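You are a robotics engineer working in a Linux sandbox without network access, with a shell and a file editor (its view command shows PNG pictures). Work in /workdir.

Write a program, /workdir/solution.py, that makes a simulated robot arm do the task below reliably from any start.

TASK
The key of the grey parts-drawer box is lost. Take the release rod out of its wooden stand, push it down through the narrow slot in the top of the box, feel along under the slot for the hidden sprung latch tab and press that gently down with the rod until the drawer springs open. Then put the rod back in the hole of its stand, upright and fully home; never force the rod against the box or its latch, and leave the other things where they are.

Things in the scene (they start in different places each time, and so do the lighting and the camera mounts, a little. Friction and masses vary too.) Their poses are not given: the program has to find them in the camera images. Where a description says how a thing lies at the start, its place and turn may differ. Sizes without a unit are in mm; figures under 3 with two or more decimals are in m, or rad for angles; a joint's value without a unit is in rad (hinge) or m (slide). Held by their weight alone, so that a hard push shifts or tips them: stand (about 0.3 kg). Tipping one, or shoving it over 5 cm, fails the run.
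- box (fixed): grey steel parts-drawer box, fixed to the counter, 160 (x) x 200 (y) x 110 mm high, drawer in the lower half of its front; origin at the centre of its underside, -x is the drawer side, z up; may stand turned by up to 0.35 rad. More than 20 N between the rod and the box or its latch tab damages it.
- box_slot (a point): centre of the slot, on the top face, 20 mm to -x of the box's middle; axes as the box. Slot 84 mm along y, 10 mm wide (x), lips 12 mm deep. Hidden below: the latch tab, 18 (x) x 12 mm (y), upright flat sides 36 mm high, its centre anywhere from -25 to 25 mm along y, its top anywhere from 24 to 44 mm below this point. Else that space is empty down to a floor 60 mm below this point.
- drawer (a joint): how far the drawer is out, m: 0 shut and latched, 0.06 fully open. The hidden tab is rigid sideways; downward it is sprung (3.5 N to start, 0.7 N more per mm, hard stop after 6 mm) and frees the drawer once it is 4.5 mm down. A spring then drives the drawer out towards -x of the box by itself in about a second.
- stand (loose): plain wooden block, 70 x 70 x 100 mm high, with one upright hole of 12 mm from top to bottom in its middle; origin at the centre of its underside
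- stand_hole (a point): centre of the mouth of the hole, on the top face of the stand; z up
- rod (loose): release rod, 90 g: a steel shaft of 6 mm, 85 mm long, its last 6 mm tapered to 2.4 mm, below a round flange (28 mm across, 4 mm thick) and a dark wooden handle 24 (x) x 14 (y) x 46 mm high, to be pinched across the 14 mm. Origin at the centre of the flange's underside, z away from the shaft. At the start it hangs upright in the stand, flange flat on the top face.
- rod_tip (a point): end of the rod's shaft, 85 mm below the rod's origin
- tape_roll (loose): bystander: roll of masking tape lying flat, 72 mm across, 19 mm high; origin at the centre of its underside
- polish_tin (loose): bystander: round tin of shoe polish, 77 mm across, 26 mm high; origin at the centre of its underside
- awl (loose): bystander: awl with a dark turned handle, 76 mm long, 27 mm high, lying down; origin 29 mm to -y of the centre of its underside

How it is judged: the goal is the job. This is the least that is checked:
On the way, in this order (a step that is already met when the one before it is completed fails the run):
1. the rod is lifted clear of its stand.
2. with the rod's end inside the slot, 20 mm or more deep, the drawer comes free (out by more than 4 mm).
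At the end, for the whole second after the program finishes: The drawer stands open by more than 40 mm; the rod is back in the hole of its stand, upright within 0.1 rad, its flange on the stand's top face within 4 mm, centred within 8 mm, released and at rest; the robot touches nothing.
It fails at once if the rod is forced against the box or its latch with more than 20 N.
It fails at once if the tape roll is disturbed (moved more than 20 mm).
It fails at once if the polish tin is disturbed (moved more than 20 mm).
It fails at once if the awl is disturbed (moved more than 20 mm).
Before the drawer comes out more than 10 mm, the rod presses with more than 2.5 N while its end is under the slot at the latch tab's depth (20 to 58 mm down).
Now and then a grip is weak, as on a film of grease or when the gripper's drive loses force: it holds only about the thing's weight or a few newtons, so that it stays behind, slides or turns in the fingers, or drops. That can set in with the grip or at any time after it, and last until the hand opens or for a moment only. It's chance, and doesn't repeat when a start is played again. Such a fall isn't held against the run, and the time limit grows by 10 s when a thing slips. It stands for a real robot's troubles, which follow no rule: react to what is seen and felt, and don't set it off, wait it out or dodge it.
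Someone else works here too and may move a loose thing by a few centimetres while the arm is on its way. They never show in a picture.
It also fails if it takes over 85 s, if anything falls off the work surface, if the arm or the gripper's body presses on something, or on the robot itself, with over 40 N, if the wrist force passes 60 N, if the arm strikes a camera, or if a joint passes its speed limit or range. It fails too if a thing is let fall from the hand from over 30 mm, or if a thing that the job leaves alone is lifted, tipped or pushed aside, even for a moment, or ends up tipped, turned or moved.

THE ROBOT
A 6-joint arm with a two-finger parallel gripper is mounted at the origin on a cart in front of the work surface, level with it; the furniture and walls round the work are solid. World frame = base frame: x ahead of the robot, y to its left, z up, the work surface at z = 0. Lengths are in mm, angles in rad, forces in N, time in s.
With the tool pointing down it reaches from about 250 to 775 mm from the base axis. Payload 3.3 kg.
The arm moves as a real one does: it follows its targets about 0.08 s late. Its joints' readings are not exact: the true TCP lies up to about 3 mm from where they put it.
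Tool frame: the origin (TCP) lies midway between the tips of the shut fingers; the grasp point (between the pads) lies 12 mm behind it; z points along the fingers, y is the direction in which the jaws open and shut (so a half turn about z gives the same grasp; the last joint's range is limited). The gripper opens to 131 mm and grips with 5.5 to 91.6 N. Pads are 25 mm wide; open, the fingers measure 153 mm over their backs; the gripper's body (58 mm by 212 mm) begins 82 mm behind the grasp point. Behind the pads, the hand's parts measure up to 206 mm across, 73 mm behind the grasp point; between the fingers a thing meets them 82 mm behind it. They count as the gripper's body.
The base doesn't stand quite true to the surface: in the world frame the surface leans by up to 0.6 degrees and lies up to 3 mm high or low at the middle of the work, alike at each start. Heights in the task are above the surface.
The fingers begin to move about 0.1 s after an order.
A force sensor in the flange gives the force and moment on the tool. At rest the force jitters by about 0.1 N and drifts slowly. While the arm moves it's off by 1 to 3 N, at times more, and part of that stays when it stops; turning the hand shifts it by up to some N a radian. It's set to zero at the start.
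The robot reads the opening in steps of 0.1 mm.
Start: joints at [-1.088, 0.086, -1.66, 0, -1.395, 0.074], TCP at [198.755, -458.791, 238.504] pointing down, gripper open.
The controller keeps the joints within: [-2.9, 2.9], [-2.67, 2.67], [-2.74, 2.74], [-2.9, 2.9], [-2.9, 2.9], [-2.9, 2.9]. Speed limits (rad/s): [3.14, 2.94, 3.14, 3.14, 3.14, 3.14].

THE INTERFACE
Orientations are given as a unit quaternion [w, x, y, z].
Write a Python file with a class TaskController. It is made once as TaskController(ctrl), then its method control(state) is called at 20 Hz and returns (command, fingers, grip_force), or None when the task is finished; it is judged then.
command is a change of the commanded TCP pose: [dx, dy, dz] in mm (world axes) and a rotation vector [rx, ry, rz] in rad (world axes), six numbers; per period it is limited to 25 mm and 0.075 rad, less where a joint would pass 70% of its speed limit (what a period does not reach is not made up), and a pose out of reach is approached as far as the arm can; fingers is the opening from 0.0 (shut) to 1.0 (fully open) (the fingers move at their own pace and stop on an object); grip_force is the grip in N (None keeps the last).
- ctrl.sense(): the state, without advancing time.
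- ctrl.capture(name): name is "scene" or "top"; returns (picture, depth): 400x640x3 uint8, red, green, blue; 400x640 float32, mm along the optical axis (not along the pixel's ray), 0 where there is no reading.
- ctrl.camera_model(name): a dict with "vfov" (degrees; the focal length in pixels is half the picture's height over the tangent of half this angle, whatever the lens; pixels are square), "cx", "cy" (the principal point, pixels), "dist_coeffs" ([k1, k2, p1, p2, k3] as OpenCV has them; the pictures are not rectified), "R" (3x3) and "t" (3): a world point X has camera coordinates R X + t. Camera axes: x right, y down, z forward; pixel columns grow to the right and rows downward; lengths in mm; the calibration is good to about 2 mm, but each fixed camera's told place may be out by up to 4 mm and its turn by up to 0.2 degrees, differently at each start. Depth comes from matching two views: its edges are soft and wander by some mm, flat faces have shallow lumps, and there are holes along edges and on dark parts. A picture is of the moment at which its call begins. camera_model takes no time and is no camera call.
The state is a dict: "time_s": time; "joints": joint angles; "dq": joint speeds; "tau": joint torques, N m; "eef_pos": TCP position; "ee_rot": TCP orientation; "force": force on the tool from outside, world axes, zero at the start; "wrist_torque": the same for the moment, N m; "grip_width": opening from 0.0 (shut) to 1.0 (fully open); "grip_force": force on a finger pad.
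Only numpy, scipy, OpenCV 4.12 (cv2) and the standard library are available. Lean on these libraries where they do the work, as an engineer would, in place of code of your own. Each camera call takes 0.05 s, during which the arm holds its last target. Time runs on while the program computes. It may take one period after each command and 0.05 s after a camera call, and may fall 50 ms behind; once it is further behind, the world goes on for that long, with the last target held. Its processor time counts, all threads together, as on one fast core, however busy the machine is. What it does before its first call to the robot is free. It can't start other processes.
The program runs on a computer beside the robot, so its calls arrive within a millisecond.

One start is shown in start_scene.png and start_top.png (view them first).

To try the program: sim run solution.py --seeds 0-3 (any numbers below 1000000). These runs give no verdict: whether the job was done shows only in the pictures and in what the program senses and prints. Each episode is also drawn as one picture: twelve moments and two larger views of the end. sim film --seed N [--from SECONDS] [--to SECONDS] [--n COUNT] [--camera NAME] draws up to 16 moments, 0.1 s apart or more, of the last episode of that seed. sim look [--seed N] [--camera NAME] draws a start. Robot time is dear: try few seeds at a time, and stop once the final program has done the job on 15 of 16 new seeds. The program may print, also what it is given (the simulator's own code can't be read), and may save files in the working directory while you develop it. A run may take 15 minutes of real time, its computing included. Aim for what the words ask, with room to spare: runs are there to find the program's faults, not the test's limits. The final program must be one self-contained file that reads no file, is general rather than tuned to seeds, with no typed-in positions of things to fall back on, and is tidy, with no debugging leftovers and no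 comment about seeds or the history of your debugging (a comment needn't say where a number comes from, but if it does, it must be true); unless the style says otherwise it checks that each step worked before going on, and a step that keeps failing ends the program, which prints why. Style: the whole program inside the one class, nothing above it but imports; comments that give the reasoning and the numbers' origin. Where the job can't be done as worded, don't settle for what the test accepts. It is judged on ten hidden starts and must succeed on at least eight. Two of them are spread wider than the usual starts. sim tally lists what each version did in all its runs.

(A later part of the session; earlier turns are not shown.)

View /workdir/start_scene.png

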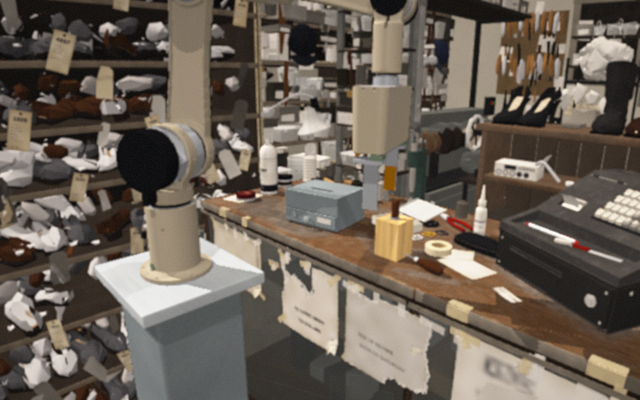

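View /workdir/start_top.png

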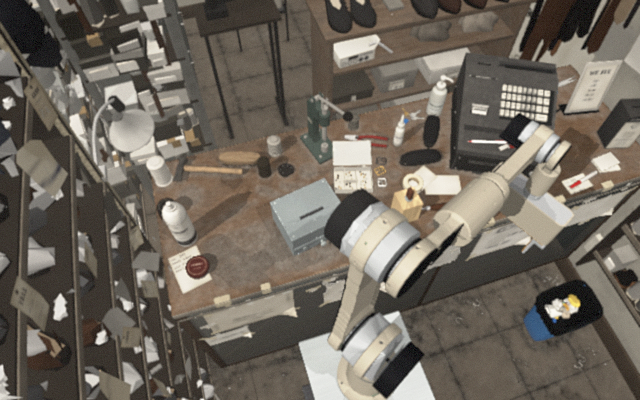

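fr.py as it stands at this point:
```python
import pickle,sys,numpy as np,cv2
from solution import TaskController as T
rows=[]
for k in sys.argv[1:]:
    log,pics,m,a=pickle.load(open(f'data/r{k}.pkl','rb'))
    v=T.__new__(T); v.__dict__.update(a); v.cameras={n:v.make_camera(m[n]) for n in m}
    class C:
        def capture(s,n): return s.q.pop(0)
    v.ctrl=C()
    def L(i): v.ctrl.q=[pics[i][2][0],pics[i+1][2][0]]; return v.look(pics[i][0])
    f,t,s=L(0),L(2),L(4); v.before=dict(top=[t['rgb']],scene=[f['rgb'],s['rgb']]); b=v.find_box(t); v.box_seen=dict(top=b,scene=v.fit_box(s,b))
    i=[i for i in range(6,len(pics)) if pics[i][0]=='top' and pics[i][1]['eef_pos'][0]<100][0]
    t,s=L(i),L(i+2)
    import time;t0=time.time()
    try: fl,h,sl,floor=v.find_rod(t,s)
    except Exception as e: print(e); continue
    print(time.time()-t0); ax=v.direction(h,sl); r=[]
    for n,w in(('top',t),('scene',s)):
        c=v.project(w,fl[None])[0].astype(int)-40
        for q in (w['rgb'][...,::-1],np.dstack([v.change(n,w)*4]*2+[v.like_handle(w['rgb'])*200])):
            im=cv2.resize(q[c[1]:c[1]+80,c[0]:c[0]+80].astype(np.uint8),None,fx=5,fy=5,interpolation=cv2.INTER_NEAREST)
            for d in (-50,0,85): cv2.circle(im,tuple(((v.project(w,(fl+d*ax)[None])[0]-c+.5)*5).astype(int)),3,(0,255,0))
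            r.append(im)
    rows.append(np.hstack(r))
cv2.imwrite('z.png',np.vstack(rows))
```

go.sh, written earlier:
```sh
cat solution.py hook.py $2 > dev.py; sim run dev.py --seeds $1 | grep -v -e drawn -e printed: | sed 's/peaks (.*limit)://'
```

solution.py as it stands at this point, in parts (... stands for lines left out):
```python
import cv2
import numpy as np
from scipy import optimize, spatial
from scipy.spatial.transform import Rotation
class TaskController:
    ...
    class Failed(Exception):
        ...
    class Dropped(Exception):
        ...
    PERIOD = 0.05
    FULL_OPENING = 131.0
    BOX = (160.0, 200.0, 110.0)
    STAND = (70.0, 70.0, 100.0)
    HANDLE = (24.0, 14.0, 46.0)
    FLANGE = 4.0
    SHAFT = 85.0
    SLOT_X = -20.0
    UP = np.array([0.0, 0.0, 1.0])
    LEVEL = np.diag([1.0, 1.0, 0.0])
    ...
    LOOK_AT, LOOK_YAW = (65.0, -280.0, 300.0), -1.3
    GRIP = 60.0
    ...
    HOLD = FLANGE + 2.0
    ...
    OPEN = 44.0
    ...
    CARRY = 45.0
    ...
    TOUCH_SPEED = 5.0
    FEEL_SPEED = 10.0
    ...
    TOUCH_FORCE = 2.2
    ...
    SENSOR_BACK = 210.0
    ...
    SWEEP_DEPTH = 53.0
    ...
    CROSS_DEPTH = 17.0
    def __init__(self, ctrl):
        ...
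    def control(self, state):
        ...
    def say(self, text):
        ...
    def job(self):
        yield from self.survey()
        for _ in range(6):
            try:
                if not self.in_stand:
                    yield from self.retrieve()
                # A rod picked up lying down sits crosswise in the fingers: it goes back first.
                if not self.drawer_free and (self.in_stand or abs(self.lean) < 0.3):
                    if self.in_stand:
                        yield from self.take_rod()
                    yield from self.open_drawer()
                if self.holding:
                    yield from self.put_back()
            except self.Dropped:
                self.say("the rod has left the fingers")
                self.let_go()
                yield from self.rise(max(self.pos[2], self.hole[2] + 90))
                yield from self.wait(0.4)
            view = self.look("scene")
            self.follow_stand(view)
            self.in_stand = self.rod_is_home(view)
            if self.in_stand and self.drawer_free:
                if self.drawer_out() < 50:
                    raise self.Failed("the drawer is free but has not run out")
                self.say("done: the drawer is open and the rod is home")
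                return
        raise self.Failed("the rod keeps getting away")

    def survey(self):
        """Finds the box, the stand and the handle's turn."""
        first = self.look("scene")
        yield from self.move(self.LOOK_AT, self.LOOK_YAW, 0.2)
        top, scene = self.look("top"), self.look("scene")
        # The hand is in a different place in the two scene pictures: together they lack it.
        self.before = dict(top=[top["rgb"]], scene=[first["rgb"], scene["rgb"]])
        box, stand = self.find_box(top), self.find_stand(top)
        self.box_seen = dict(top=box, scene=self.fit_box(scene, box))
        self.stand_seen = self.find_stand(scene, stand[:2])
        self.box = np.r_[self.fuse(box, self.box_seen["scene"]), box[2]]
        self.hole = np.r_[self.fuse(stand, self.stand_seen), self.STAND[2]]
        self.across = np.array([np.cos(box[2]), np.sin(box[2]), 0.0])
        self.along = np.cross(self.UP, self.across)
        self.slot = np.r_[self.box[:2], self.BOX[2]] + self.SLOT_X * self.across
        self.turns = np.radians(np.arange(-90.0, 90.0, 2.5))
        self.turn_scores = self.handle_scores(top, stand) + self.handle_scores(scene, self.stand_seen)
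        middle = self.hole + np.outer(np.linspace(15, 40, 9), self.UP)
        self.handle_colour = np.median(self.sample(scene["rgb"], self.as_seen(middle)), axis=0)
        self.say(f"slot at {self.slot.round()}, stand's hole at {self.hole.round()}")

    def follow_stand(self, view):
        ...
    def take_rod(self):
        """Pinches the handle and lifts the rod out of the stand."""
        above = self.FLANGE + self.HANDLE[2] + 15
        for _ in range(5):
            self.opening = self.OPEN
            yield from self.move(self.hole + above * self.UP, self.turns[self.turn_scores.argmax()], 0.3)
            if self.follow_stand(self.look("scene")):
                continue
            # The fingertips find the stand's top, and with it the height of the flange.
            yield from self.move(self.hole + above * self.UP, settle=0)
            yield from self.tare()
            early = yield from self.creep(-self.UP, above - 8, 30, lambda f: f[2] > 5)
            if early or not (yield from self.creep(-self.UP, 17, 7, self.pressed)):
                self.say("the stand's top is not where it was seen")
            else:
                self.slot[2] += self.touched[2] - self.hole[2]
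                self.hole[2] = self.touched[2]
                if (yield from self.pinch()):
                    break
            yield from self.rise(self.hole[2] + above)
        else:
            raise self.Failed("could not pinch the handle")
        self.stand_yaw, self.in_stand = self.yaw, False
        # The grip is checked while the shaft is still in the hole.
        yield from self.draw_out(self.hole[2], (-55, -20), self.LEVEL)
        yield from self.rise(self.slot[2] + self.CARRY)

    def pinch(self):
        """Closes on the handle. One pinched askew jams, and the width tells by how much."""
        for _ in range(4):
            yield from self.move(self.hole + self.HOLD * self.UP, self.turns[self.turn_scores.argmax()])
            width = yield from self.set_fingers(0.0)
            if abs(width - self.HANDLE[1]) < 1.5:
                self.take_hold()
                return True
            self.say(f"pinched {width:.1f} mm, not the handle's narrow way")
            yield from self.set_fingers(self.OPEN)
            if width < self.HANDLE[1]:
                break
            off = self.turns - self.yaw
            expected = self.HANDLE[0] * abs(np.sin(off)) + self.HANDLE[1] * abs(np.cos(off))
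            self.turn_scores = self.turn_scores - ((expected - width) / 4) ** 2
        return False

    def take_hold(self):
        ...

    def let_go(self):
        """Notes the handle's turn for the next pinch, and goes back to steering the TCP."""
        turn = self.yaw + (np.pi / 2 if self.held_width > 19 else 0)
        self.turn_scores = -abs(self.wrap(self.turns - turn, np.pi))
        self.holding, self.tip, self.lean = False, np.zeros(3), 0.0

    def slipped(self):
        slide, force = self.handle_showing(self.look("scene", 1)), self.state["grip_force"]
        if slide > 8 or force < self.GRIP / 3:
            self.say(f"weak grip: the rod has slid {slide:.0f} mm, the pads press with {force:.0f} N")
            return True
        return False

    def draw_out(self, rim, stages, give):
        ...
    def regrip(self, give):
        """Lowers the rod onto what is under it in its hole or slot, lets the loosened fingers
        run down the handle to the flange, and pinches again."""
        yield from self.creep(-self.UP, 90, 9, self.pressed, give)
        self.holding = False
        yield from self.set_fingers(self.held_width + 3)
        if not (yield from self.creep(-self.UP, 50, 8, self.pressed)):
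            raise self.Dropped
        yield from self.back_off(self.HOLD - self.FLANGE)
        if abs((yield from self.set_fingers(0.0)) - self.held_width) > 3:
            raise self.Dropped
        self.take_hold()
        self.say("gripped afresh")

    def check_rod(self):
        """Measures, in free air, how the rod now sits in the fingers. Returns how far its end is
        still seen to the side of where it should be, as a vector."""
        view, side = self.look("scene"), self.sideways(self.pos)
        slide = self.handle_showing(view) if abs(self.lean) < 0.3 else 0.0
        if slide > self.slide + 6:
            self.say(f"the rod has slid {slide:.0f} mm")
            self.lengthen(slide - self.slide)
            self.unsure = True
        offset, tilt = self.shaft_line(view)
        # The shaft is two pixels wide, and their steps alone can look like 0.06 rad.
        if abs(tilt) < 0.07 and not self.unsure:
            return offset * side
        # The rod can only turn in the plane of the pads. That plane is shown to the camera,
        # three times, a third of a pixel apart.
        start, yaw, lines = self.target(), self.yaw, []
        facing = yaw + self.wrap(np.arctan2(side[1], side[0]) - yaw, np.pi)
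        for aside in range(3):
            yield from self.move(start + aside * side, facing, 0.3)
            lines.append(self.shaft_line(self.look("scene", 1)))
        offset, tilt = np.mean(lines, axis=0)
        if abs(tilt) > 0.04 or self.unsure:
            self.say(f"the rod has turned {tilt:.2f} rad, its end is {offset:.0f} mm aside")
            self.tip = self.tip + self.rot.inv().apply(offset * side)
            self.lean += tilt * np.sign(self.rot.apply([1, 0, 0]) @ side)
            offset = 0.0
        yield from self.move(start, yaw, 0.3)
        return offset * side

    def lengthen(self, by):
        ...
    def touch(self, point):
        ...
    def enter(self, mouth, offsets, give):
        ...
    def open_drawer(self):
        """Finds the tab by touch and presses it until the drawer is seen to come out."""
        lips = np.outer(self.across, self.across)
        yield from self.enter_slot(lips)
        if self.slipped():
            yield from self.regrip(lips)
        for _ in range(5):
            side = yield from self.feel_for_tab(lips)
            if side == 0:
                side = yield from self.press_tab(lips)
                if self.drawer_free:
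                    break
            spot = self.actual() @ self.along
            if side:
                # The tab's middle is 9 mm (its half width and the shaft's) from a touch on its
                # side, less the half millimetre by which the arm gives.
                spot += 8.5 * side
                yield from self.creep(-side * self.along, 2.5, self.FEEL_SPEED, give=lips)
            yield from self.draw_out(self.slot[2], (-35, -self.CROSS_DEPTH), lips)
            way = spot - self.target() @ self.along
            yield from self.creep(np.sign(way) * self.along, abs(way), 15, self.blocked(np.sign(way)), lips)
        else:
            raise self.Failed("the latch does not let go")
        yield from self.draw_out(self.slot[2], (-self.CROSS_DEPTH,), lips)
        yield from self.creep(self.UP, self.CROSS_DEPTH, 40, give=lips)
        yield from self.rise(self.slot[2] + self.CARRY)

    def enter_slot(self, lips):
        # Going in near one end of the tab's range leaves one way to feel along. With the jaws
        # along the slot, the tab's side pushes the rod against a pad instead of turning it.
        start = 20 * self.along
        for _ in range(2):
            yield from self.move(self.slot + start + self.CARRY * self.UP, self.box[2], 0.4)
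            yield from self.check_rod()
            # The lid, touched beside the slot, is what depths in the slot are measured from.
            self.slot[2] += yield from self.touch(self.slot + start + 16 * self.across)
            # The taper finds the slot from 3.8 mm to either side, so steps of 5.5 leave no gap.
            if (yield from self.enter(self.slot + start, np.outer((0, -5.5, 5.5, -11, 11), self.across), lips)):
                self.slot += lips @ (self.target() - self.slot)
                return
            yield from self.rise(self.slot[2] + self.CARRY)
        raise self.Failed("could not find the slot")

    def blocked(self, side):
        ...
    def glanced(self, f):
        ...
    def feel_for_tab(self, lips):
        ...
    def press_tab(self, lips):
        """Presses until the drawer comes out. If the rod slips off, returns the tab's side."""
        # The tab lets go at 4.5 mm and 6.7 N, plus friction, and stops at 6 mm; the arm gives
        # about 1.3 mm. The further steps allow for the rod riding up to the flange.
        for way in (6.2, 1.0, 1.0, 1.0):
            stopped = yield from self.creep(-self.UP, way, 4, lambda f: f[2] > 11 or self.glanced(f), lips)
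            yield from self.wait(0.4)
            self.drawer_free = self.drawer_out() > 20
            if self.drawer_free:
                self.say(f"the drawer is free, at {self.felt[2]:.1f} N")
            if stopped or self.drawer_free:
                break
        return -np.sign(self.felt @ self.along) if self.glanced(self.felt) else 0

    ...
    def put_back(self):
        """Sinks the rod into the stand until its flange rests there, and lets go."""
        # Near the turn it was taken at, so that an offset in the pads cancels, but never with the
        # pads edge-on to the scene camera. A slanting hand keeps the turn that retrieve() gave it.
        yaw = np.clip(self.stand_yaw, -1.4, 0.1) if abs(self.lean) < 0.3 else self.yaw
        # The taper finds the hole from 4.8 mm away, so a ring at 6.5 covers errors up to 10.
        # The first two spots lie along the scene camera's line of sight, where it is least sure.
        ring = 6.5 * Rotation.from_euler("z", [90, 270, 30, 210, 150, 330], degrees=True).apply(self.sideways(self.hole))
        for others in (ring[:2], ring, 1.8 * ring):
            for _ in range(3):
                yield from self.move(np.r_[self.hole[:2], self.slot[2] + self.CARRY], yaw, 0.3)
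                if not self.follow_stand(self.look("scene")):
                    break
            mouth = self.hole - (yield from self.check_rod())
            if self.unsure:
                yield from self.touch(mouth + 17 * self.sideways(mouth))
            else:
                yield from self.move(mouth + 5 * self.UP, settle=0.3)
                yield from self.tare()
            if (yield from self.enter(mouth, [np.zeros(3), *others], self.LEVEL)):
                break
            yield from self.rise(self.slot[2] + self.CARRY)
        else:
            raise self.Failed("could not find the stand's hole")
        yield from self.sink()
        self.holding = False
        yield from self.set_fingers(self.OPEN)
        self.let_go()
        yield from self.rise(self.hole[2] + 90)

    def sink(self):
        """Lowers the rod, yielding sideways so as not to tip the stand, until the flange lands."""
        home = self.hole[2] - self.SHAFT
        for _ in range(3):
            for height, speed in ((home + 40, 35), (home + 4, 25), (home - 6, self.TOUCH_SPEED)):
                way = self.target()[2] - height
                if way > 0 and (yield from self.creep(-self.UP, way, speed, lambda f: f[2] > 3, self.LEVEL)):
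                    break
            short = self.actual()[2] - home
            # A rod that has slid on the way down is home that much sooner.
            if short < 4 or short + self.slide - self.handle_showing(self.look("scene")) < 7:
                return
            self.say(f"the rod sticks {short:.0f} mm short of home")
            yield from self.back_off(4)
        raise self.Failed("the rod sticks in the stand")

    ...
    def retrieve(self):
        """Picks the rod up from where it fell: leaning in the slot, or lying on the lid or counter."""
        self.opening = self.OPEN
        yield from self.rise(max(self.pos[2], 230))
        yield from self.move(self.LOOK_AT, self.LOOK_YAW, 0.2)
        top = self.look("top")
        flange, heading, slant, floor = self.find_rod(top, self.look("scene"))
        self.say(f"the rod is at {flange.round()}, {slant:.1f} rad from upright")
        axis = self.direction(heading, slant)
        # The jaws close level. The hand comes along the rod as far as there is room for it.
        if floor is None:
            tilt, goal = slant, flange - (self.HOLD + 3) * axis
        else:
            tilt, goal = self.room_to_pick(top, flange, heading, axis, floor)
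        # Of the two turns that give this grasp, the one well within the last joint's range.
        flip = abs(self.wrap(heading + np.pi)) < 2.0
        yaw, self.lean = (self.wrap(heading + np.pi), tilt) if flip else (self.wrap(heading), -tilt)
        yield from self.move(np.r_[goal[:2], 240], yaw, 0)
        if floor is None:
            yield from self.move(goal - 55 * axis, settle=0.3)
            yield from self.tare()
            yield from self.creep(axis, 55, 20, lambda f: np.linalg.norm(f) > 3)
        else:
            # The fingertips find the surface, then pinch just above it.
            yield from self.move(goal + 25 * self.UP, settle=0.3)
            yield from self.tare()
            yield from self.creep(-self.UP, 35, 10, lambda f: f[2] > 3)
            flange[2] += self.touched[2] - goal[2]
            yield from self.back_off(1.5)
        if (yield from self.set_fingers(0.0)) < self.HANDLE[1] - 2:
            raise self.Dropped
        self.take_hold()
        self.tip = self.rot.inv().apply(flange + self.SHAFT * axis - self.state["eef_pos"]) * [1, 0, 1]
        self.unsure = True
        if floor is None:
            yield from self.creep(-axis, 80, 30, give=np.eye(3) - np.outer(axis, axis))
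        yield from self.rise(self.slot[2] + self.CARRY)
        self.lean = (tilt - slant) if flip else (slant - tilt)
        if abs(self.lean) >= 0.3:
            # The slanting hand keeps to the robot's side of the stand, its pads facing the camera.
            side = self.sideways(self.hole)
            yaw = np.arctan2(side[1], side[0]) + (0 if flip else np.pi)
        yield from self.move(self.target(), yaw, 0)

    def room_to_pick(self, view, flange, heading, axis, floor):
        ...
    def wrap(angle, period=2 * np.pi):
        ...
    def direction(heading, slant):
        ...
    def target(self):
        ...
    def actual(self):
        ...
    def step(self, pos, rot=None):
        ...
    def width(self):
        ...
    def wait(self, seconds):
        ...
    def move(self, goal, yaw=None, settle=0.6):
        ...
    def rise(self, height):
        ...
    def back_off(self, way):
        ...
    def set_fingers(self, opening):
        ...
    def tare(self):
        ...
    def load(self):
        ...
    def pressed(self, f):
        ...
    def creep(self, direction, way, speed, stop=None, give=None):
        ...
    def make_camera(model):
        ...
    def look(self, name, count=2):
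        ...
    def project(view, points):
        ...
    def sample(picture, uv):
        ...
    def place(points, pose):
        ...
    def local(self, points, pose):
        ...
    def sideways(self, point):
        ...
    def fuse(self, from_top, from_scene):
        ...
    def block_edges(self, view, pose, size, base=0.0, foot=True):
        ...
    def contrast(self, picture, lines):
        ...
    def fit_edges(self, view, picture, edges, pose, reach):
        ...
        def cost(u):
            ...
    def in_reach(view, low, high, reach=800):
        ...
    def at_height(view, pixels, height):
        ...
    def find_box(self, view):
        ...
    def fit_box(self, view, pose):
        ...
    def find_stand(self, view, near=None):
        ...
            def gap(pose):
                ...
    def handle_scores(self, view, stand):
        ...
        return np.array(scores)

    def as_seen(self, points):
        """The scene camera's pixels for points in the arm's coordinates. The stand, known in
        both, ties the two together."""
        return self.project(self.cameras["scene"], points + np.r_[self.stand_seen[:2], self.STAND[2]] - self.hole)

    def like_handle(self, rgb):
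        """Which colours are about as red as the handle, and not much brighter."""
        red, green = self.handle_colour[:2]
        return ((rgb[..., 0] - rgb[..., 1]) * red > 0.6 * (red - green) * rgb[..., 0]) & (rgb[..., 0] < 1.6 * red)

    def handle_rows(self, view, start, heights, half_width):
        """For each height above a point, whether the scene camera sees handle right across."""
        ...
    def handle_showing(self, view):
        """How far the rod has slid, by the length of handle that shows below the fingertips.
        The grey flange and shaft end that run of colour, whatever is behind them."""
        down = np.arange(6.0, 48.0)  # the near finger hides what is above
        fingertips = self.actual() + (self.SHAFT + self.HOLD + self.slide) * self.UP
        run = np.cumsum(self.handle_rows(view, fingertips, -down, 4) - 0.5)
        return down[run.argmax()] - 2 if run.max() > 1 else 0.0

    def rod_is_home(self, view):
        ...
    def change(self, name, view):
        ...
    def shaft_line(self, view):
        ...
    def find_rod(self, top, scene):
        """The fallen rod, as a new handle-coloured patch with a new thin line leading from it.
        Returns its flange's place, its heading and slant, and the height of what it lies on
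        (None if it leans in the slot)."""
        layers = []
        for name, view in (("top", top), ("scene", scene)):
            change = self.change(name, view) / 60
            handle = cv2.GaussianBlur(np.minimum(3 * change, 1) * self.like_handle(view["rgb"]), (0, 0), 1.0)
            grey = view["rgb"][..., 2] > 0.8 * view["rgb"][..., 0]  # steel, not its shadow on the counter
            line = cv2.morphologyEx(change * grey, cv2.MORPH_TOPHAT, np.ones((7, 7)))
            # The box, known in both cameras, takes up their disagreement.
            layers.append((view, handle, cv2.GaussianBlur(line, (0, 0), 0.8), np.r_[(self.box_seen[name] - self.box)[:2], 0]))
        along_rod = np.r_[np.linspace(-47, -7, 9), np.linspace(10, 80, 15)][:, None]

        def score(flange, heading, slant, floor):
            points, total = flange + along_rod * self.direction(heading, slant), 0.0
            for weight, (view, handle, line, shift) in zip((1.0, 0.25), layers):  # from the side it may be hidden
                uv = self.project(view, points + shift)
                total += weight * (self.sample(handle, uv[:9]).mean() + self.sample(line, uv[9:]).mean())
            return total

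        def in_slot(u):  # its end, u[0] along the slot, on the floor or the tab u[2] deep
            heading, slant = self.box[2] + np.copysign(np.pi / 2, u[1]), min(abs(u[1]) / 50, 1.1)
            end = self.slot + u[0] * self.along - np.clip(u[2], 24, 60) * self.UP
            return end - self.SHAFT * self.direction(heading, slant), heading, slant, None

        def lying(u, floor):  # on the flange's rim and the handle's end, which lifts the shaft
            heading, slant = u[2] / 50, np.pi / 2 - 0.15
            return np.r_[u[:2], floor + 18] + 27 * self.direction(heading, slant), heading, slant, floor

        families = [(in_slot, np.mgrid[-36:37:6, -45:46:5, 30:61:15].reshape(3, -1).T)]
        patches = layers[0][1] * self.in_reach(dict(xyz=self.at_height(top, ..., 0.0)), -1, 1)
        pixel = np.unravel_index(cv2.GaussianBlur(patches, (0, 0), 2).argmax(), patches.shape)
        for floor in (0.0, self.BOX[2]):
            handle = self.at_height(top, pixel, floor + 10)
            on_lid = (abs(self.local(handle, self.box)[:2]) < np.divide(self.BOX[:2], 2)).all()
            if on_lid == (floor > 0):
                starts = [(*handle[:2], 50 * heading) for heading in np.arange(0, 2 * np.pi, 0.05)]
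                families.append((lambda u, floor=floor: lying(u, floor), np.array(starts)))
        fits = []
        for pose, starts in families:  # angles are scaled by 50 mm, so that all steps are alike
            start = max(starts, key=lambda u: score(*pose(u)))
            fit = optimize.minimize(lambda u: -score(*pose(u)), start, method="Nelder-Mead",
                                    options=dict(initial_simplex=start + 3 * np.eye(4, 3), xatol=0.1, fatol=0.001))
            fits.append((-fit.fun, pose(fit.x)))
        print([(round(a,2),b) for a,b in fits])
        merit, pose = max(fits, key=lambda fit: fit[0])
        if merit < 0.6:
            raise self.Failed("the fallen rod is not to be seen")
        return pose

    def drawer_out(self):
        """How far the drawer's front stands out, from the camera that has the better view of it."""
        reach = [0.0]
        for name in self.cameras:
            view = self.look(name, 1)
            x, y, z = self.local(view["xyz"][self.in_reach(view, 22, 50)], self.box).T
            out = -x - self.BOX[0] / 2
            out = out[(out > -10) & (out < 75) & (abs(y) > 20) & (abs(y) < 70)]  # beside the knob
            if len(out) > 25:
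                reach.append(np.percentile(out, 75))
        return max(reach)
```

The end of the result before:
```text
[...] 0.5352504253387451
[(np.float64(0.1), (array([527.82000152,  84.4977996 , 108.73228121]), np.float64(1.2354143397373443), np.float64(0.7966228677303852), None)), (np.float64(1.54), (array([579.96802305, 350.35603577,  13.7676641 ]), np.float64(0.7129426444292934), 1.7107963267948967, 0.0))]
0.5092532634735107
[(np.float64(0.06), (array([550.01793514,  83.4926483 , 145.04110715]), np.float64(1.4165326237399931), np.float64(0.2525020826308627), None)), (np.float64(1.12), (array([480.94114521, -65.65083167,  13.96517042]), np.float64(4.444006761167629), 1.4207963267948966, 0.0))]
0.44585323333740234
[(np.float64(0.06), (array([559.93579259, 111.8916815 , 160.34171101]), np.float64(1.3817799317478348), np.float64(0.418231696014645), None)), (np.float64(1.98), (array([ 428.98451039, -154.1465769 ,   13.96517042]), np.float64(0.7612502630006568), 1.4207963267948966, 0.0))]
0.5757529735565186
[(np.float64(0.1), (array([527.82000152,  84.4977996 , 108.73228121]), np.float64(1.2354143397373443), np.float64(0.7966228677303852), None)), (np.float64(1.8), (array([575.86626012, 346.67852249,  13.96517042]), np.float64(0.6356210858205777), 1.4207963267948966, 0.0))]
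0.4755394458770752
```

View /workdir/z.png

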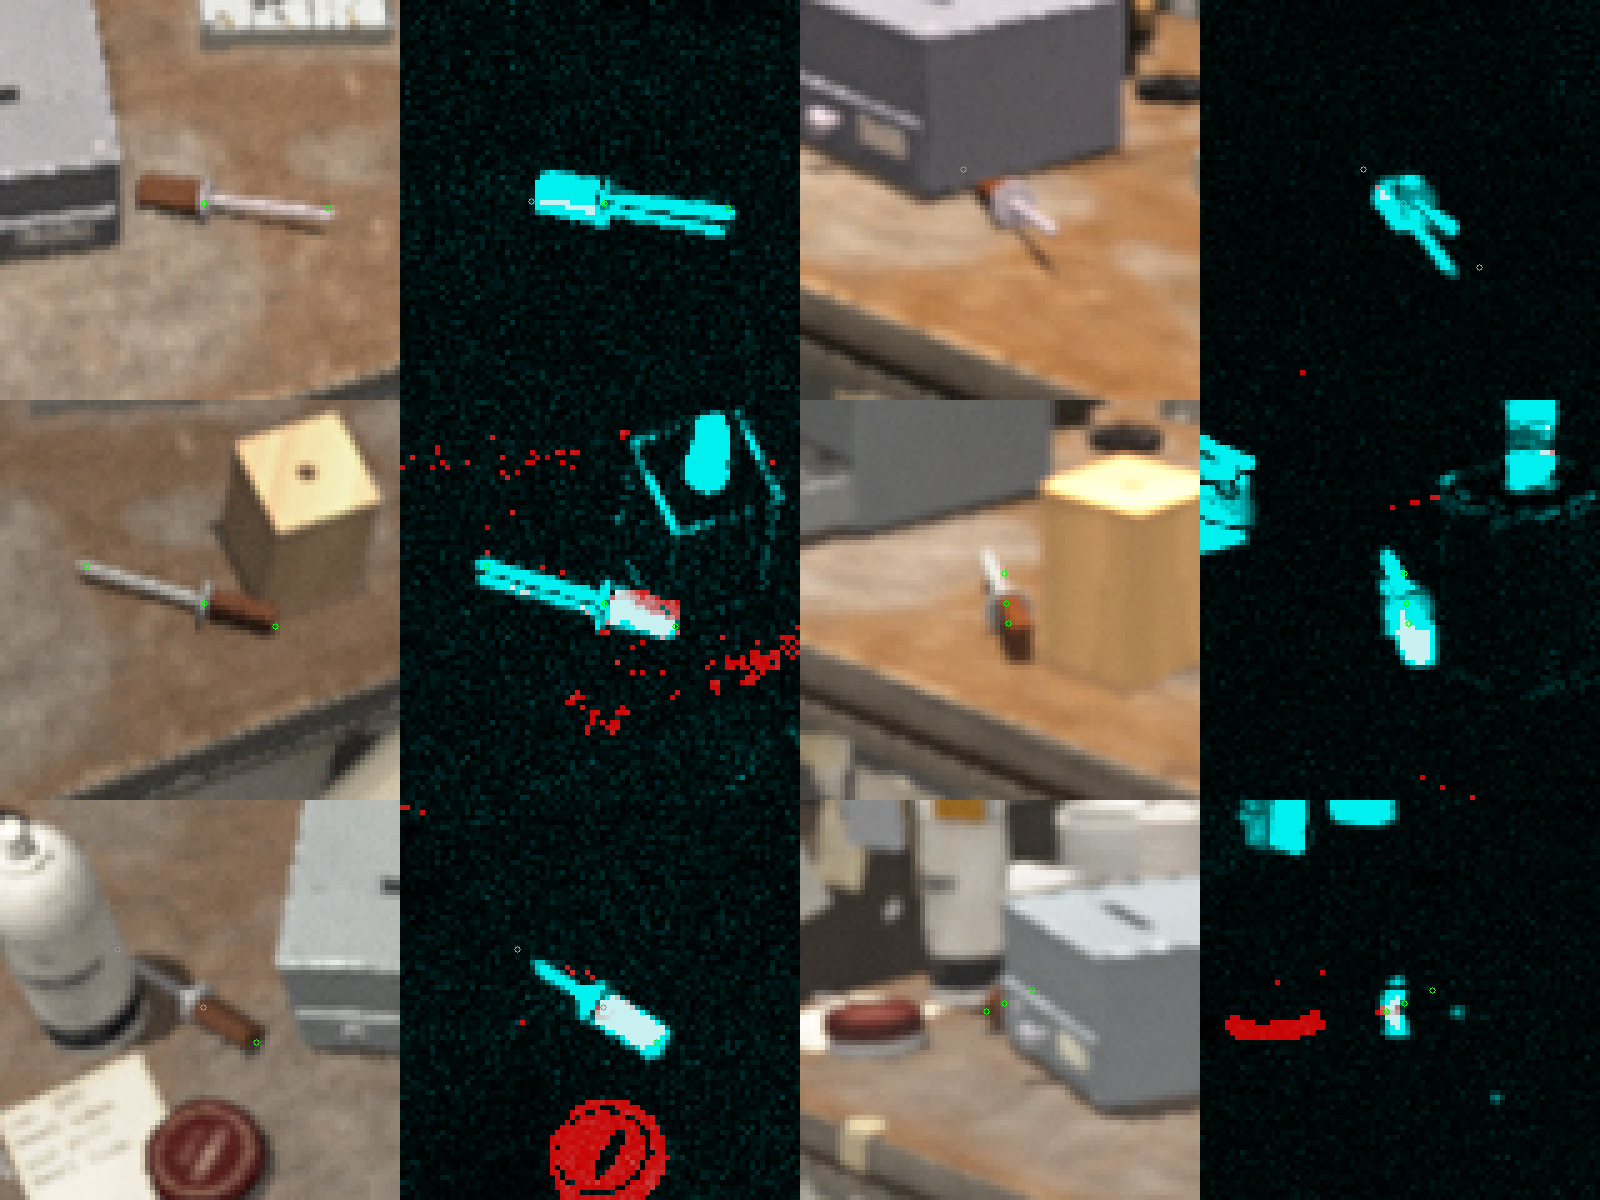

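```bash
cd /workdir; python3 - <<'E'
s=open('solution.py').read()
def R(a,b):
    global s
    assert s.count(a)==1,(a,s.count(a))
    s=s.replace(a,b)
def cut(a,b,new):
    global s
    i=s.index(a); j=s.index(b,i) if b else len(s)
    s=s[:i]+new+s[j:]
R("np.pi / 2 - 0.15","np.pi / 2 + 0.14");R("floor + 18] + 27","floor + 10] + 27")
R("""        yield from self.creep(-self.UP, 90, 9, self.pressed, give)
""","""        # Turning back, the arm first sticks and then lurches, and the rod may be down already.
        if not (yield from self.creep(-self.UP, 3.5, 3, self.pressed, give)):
            yield from self.creep(-self.UP, 90, 8, self.pressed, give)
""")
R("""        slide = self.handle_showing(view) if abs(self.lean) < 0.3 else 0.0
        if slide > self.slide + 6:""","""        slide = self.handle_showing(view)
        if slide > max(self.slide, 0) + 6:""")
R("""        down = np.arange(6.0, 48.0)  # the near finger hides what is above
        fingertips = self.actual() + (self.SHAFT + self.HOLD + self.slide) * self.UP
""","""        if self.crosswise():
            return 0.0
        down = np.arange(6.0, 48.0)  # the near finger hides what is above
        fingertips = np.r_[self.actual()[:2], self.state["eef_pos"][2]]
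""")
R("""            if short < 4 or short + self.slide - self.handle_showing(self.look("scene")) < 7:
                return""","""            if short < 4 or short + max(self.slide, 0) - self.handle_showing(self.look("scene")) < 7:
                return""")
R("(self.in_stand or abs(self.lean) < 0.3)","not self.crosswise()")
R("yaw = np.clip(self.stand_yaw, -1.4, 0.1) if abs(self.lean) < 0.3 else self.yaw","yaw = self.yaw if self.crosswise() else np.clip(self.stand_yaw, -1.4, 0.1)")
R("if abs(self.lean) >= 0.3:","if self.crosswise():")
R("    def slipped(self):",'''    def crosswise(self):
        """Whether the rod sits too far askew in the fingers for the work in the slot."""
        return abs(self.lean) > 0.3

    def slipped(self):''')
R('''    def like_handle(self, rgb):
        """Which colours are about as red as the handle, and not much brighter."""''','''    def like_handle(self, rgb, brighter=1.6):
        """Which colours are about as red as the handle's side, and not much brighter."""''')
R("< 1.6 * red)","< brighter * red)")
R('self.like_handle(view["rgb"]), (0, 0), 1.0)','self.like_handle(view["rgb"], 2.6), (0, 0), 1.0)')
R("        print([(round(a,2),b) for a,b in fits])\n","")
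R("on the floor or the tab u[2] deep","u[2] deep")
R("min(abs(u[1]) / 50, 1.1)","min(abs(u[1]) / 50, 1.45)")
R("np.clip(u[2], 24, 60)","np.clip(u[2], 5, 60)")
R("heading, slant, None\n","heading, slant, self.slot[2]\n")
R("np.mgrid[-36:37:6, -45:46:5, 30:61:15]","np.mgrid[-42:43:7, -70:71:7, 12:61:12]")
R("""and the height of what it lies on
        (None if it leans in the slot).""","""and the height of the face under it.""")
R("""        top = self.look("top")
        flange, heading, slant, floor = self.find_rod(top, self.look("scene"))
""","""        top, scene = self.look("top"), self.look("scene")
        self.in_stand = self.rod_is_home(scene)  # a second opinion, without the hand's shadow
        if self.in_stand:
            return
        flange, heading, slant, floor = self.find_rod(top, scene)
""")
R("""        axis = self.direction(heading, slant)
        # The jaws""","""        axis, in_slot, steep = self.direction(heading, slant), slant < np.pi / 2, slant < 0.9
        # The jaws""")
R("""        if floor is None:
            tilt""","""        if steep:
            tilt""")
R("""        if floor is None:
            yield from self.move(goal""","""        if steep:
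            yield from self.move(goal""")
R("""        if floor is None:
            yield from self.creep(-axis, 80, 30, give=np.eye(3) - np.outer(axis, axis))""","""        if in_slot:  # lengthwise, as its end may be hooked under the lid
            yield from self.creep(-axis, 75, 30, give=np.outer(self.across, self.across))""")
R("""                    yield from self.open_drawer()
""","""                    trouble = yield from self.open_drawer()
""")
R("""        yield from self.survey()
""","""        yield from self.survey()
        trouble = None
""")
R("""            if self.in_stand and self.drawer_free:
""","""            if trouble:
                raise self.Failed(trouble)
            if self.in_stand and self.drawer_free:
""")
R("""to come out.\"\"\"
        lips = np.outer(self.across, self.across)
        yield from self.enter_slot(lips)
""","""to come out. Ends with
        the rod above the box, ready to be put back, and returns what went wrong, if anything.\"\"\"
        lips = np.outer(self.across, self.across)
        if not (yield from self.enter_slot(lips)):
            return "could not find the slot"
        # A camera that sees something in front of the shut drawer is no witness to its opening.
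        self.witnesses = [name for name in self.cameras if self.drawer_out([name]) < 18]
""")
R("""        else:
            raise self.Failed("the latch does not let go")
""","")
R("""        yield from self.rise(self.slot[2] + self.CARRY)

    def enter_slot""","""        yield from self.rise(self.slot[2] + self.CARRY)
        return None if self.drawer_free else "the latch does not let go"

    def enter_slot""")
R("""                self.slot += lips @ (self.target() - self.slot)
                return
""","""                self.slot += lips @ (self.target() - self.slot)
                return True
""")
R("""        raise self.Failed("could not find the slot")""","        return False")
R("self.drawer_out() > 20","self.drawer_out(self.witnesses) > 22")
R("self.drawer_out() < 50","self.drawer_out(self.witnesses) < 50")
R("def drawer_out(self):","def drawer_out(self, cameras):")
R("        for name in self.cameras:\n            view = self.look(name, 1)","        for name in cameras:\n            view = self.look(name, 1)")
open('solution.py','w').write(s)
E
python3 fr.py 151836 159408 >/dev/null
(cat inj.py; echo "MODES={160111:('out',25),140039:('sweep',6),154318:('slotup',25),150079:('overbox',20)}") > i1.py; sh go.sh 8,9,10,3 i1.py
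```

```text
seed 8: ran (60.16 s, 2.01 s of it while the program computed)
   {'wrist_N': 8.04, 'joint_speed': 0.46}
      1.9 s  slot at [473.  84. 110.], stand's hole at [ 417. -302.  100.]
     23.2 s  met the tab 36 mm down
     25.3 s  the drawer is free, at 7.2 N
    INJECT ('out', 25) 26.8917
     28.4 s  the rod has left the fingers
     31.1 s  the rod is at [478.  61. 124.], 1.3 rad from upright
     46.5 s  the rod has turned -0.02 rad, its end is 1 mm aside
     58.5 s  done: the drawer is open and the rod is home
    log 160111
seed 9: ran (46.46 s, 0.51 s of it while the program computed)
   {'wrist_N': 30.18, 'joint_speed': 0.35}
      1.3 s  slot at [544. 105. 110.], stand's hole at [ 490. -130.  100.]
    INJECT ('sweep', 6) 23.8333
     24.7 s  met the tab's side 15 mm along
     28.3 s  met the tab 19 mm down
     31.3 s  the drawer is free, at 5.8 N
     41.4 s  the rod sticks 7 mm short of home
     42.9 s  the rod sticks 7 mm short of home
     44.2 s  the rod sticks 7 mm short of home
     45.1 s  stopped: the rod sticks in the stand
    log 140039
seed 10: stopped at 95.01 s: out of time (95.01 s, 1.49 s of it while the program computed)
   {'wrist_N': 10.11, 'joint_speed': 0.65}
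      1.4 s  slot at [495.  14. 110.], stand's hole at [ 422. -225.  100.]
     26.4 s  met the tab's side 7 mm along
    INJECT ('slotup', 25) 28.1917
     28.5 s  weak grip: the rod has slid 40 mm, the pads press with 0 N
     29.7 s  the rod has left the fingers
     33.2 s  the rod is at [487. -18. 123.], 1.3 rad from upright
     48.3 s  the rod has turned 0.00 rad, its end is 2 mm aside
     68.0 s  pinched 25.5 mm, not the handle's narrow way
     69.8 s  pinched 19.8 mm, not the handle's narrow way
     74.0 s  weak grip: the rod has slid 0 mm, the pads press with 7 N
    log 154318
     85.5 s  gripped afresh
seed 3: stopped at 85.00 s: out of time (85.0 s, 2.73 s of it while the program computed)
   {'wrist_N': 9.88, 'joint_speed': 0.56}
      2.4 s  slot at [476. 129. 110.], stand's hole at [ 440. -178.  100.]
    INJECT ('overbox', 20) 14.875
     16.2 s  the rod has left the fingers
     19.6 s  the rod is at [478.  95. 123.], 1.3 rad from upright
     34.9 s  the rod has turned 0.01 rad, its end is 3 mm aside
     49.4 s  the stand has moved by [-7.  0.]
     64.4 s  the rod's end is on the rim
     74.8 s  met the tab's side -12 mm along
     79.9 s  met the tab 36 mm down
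     82.0 s  the drawer is free, at 6.9 N
    log 150079
4 run
```

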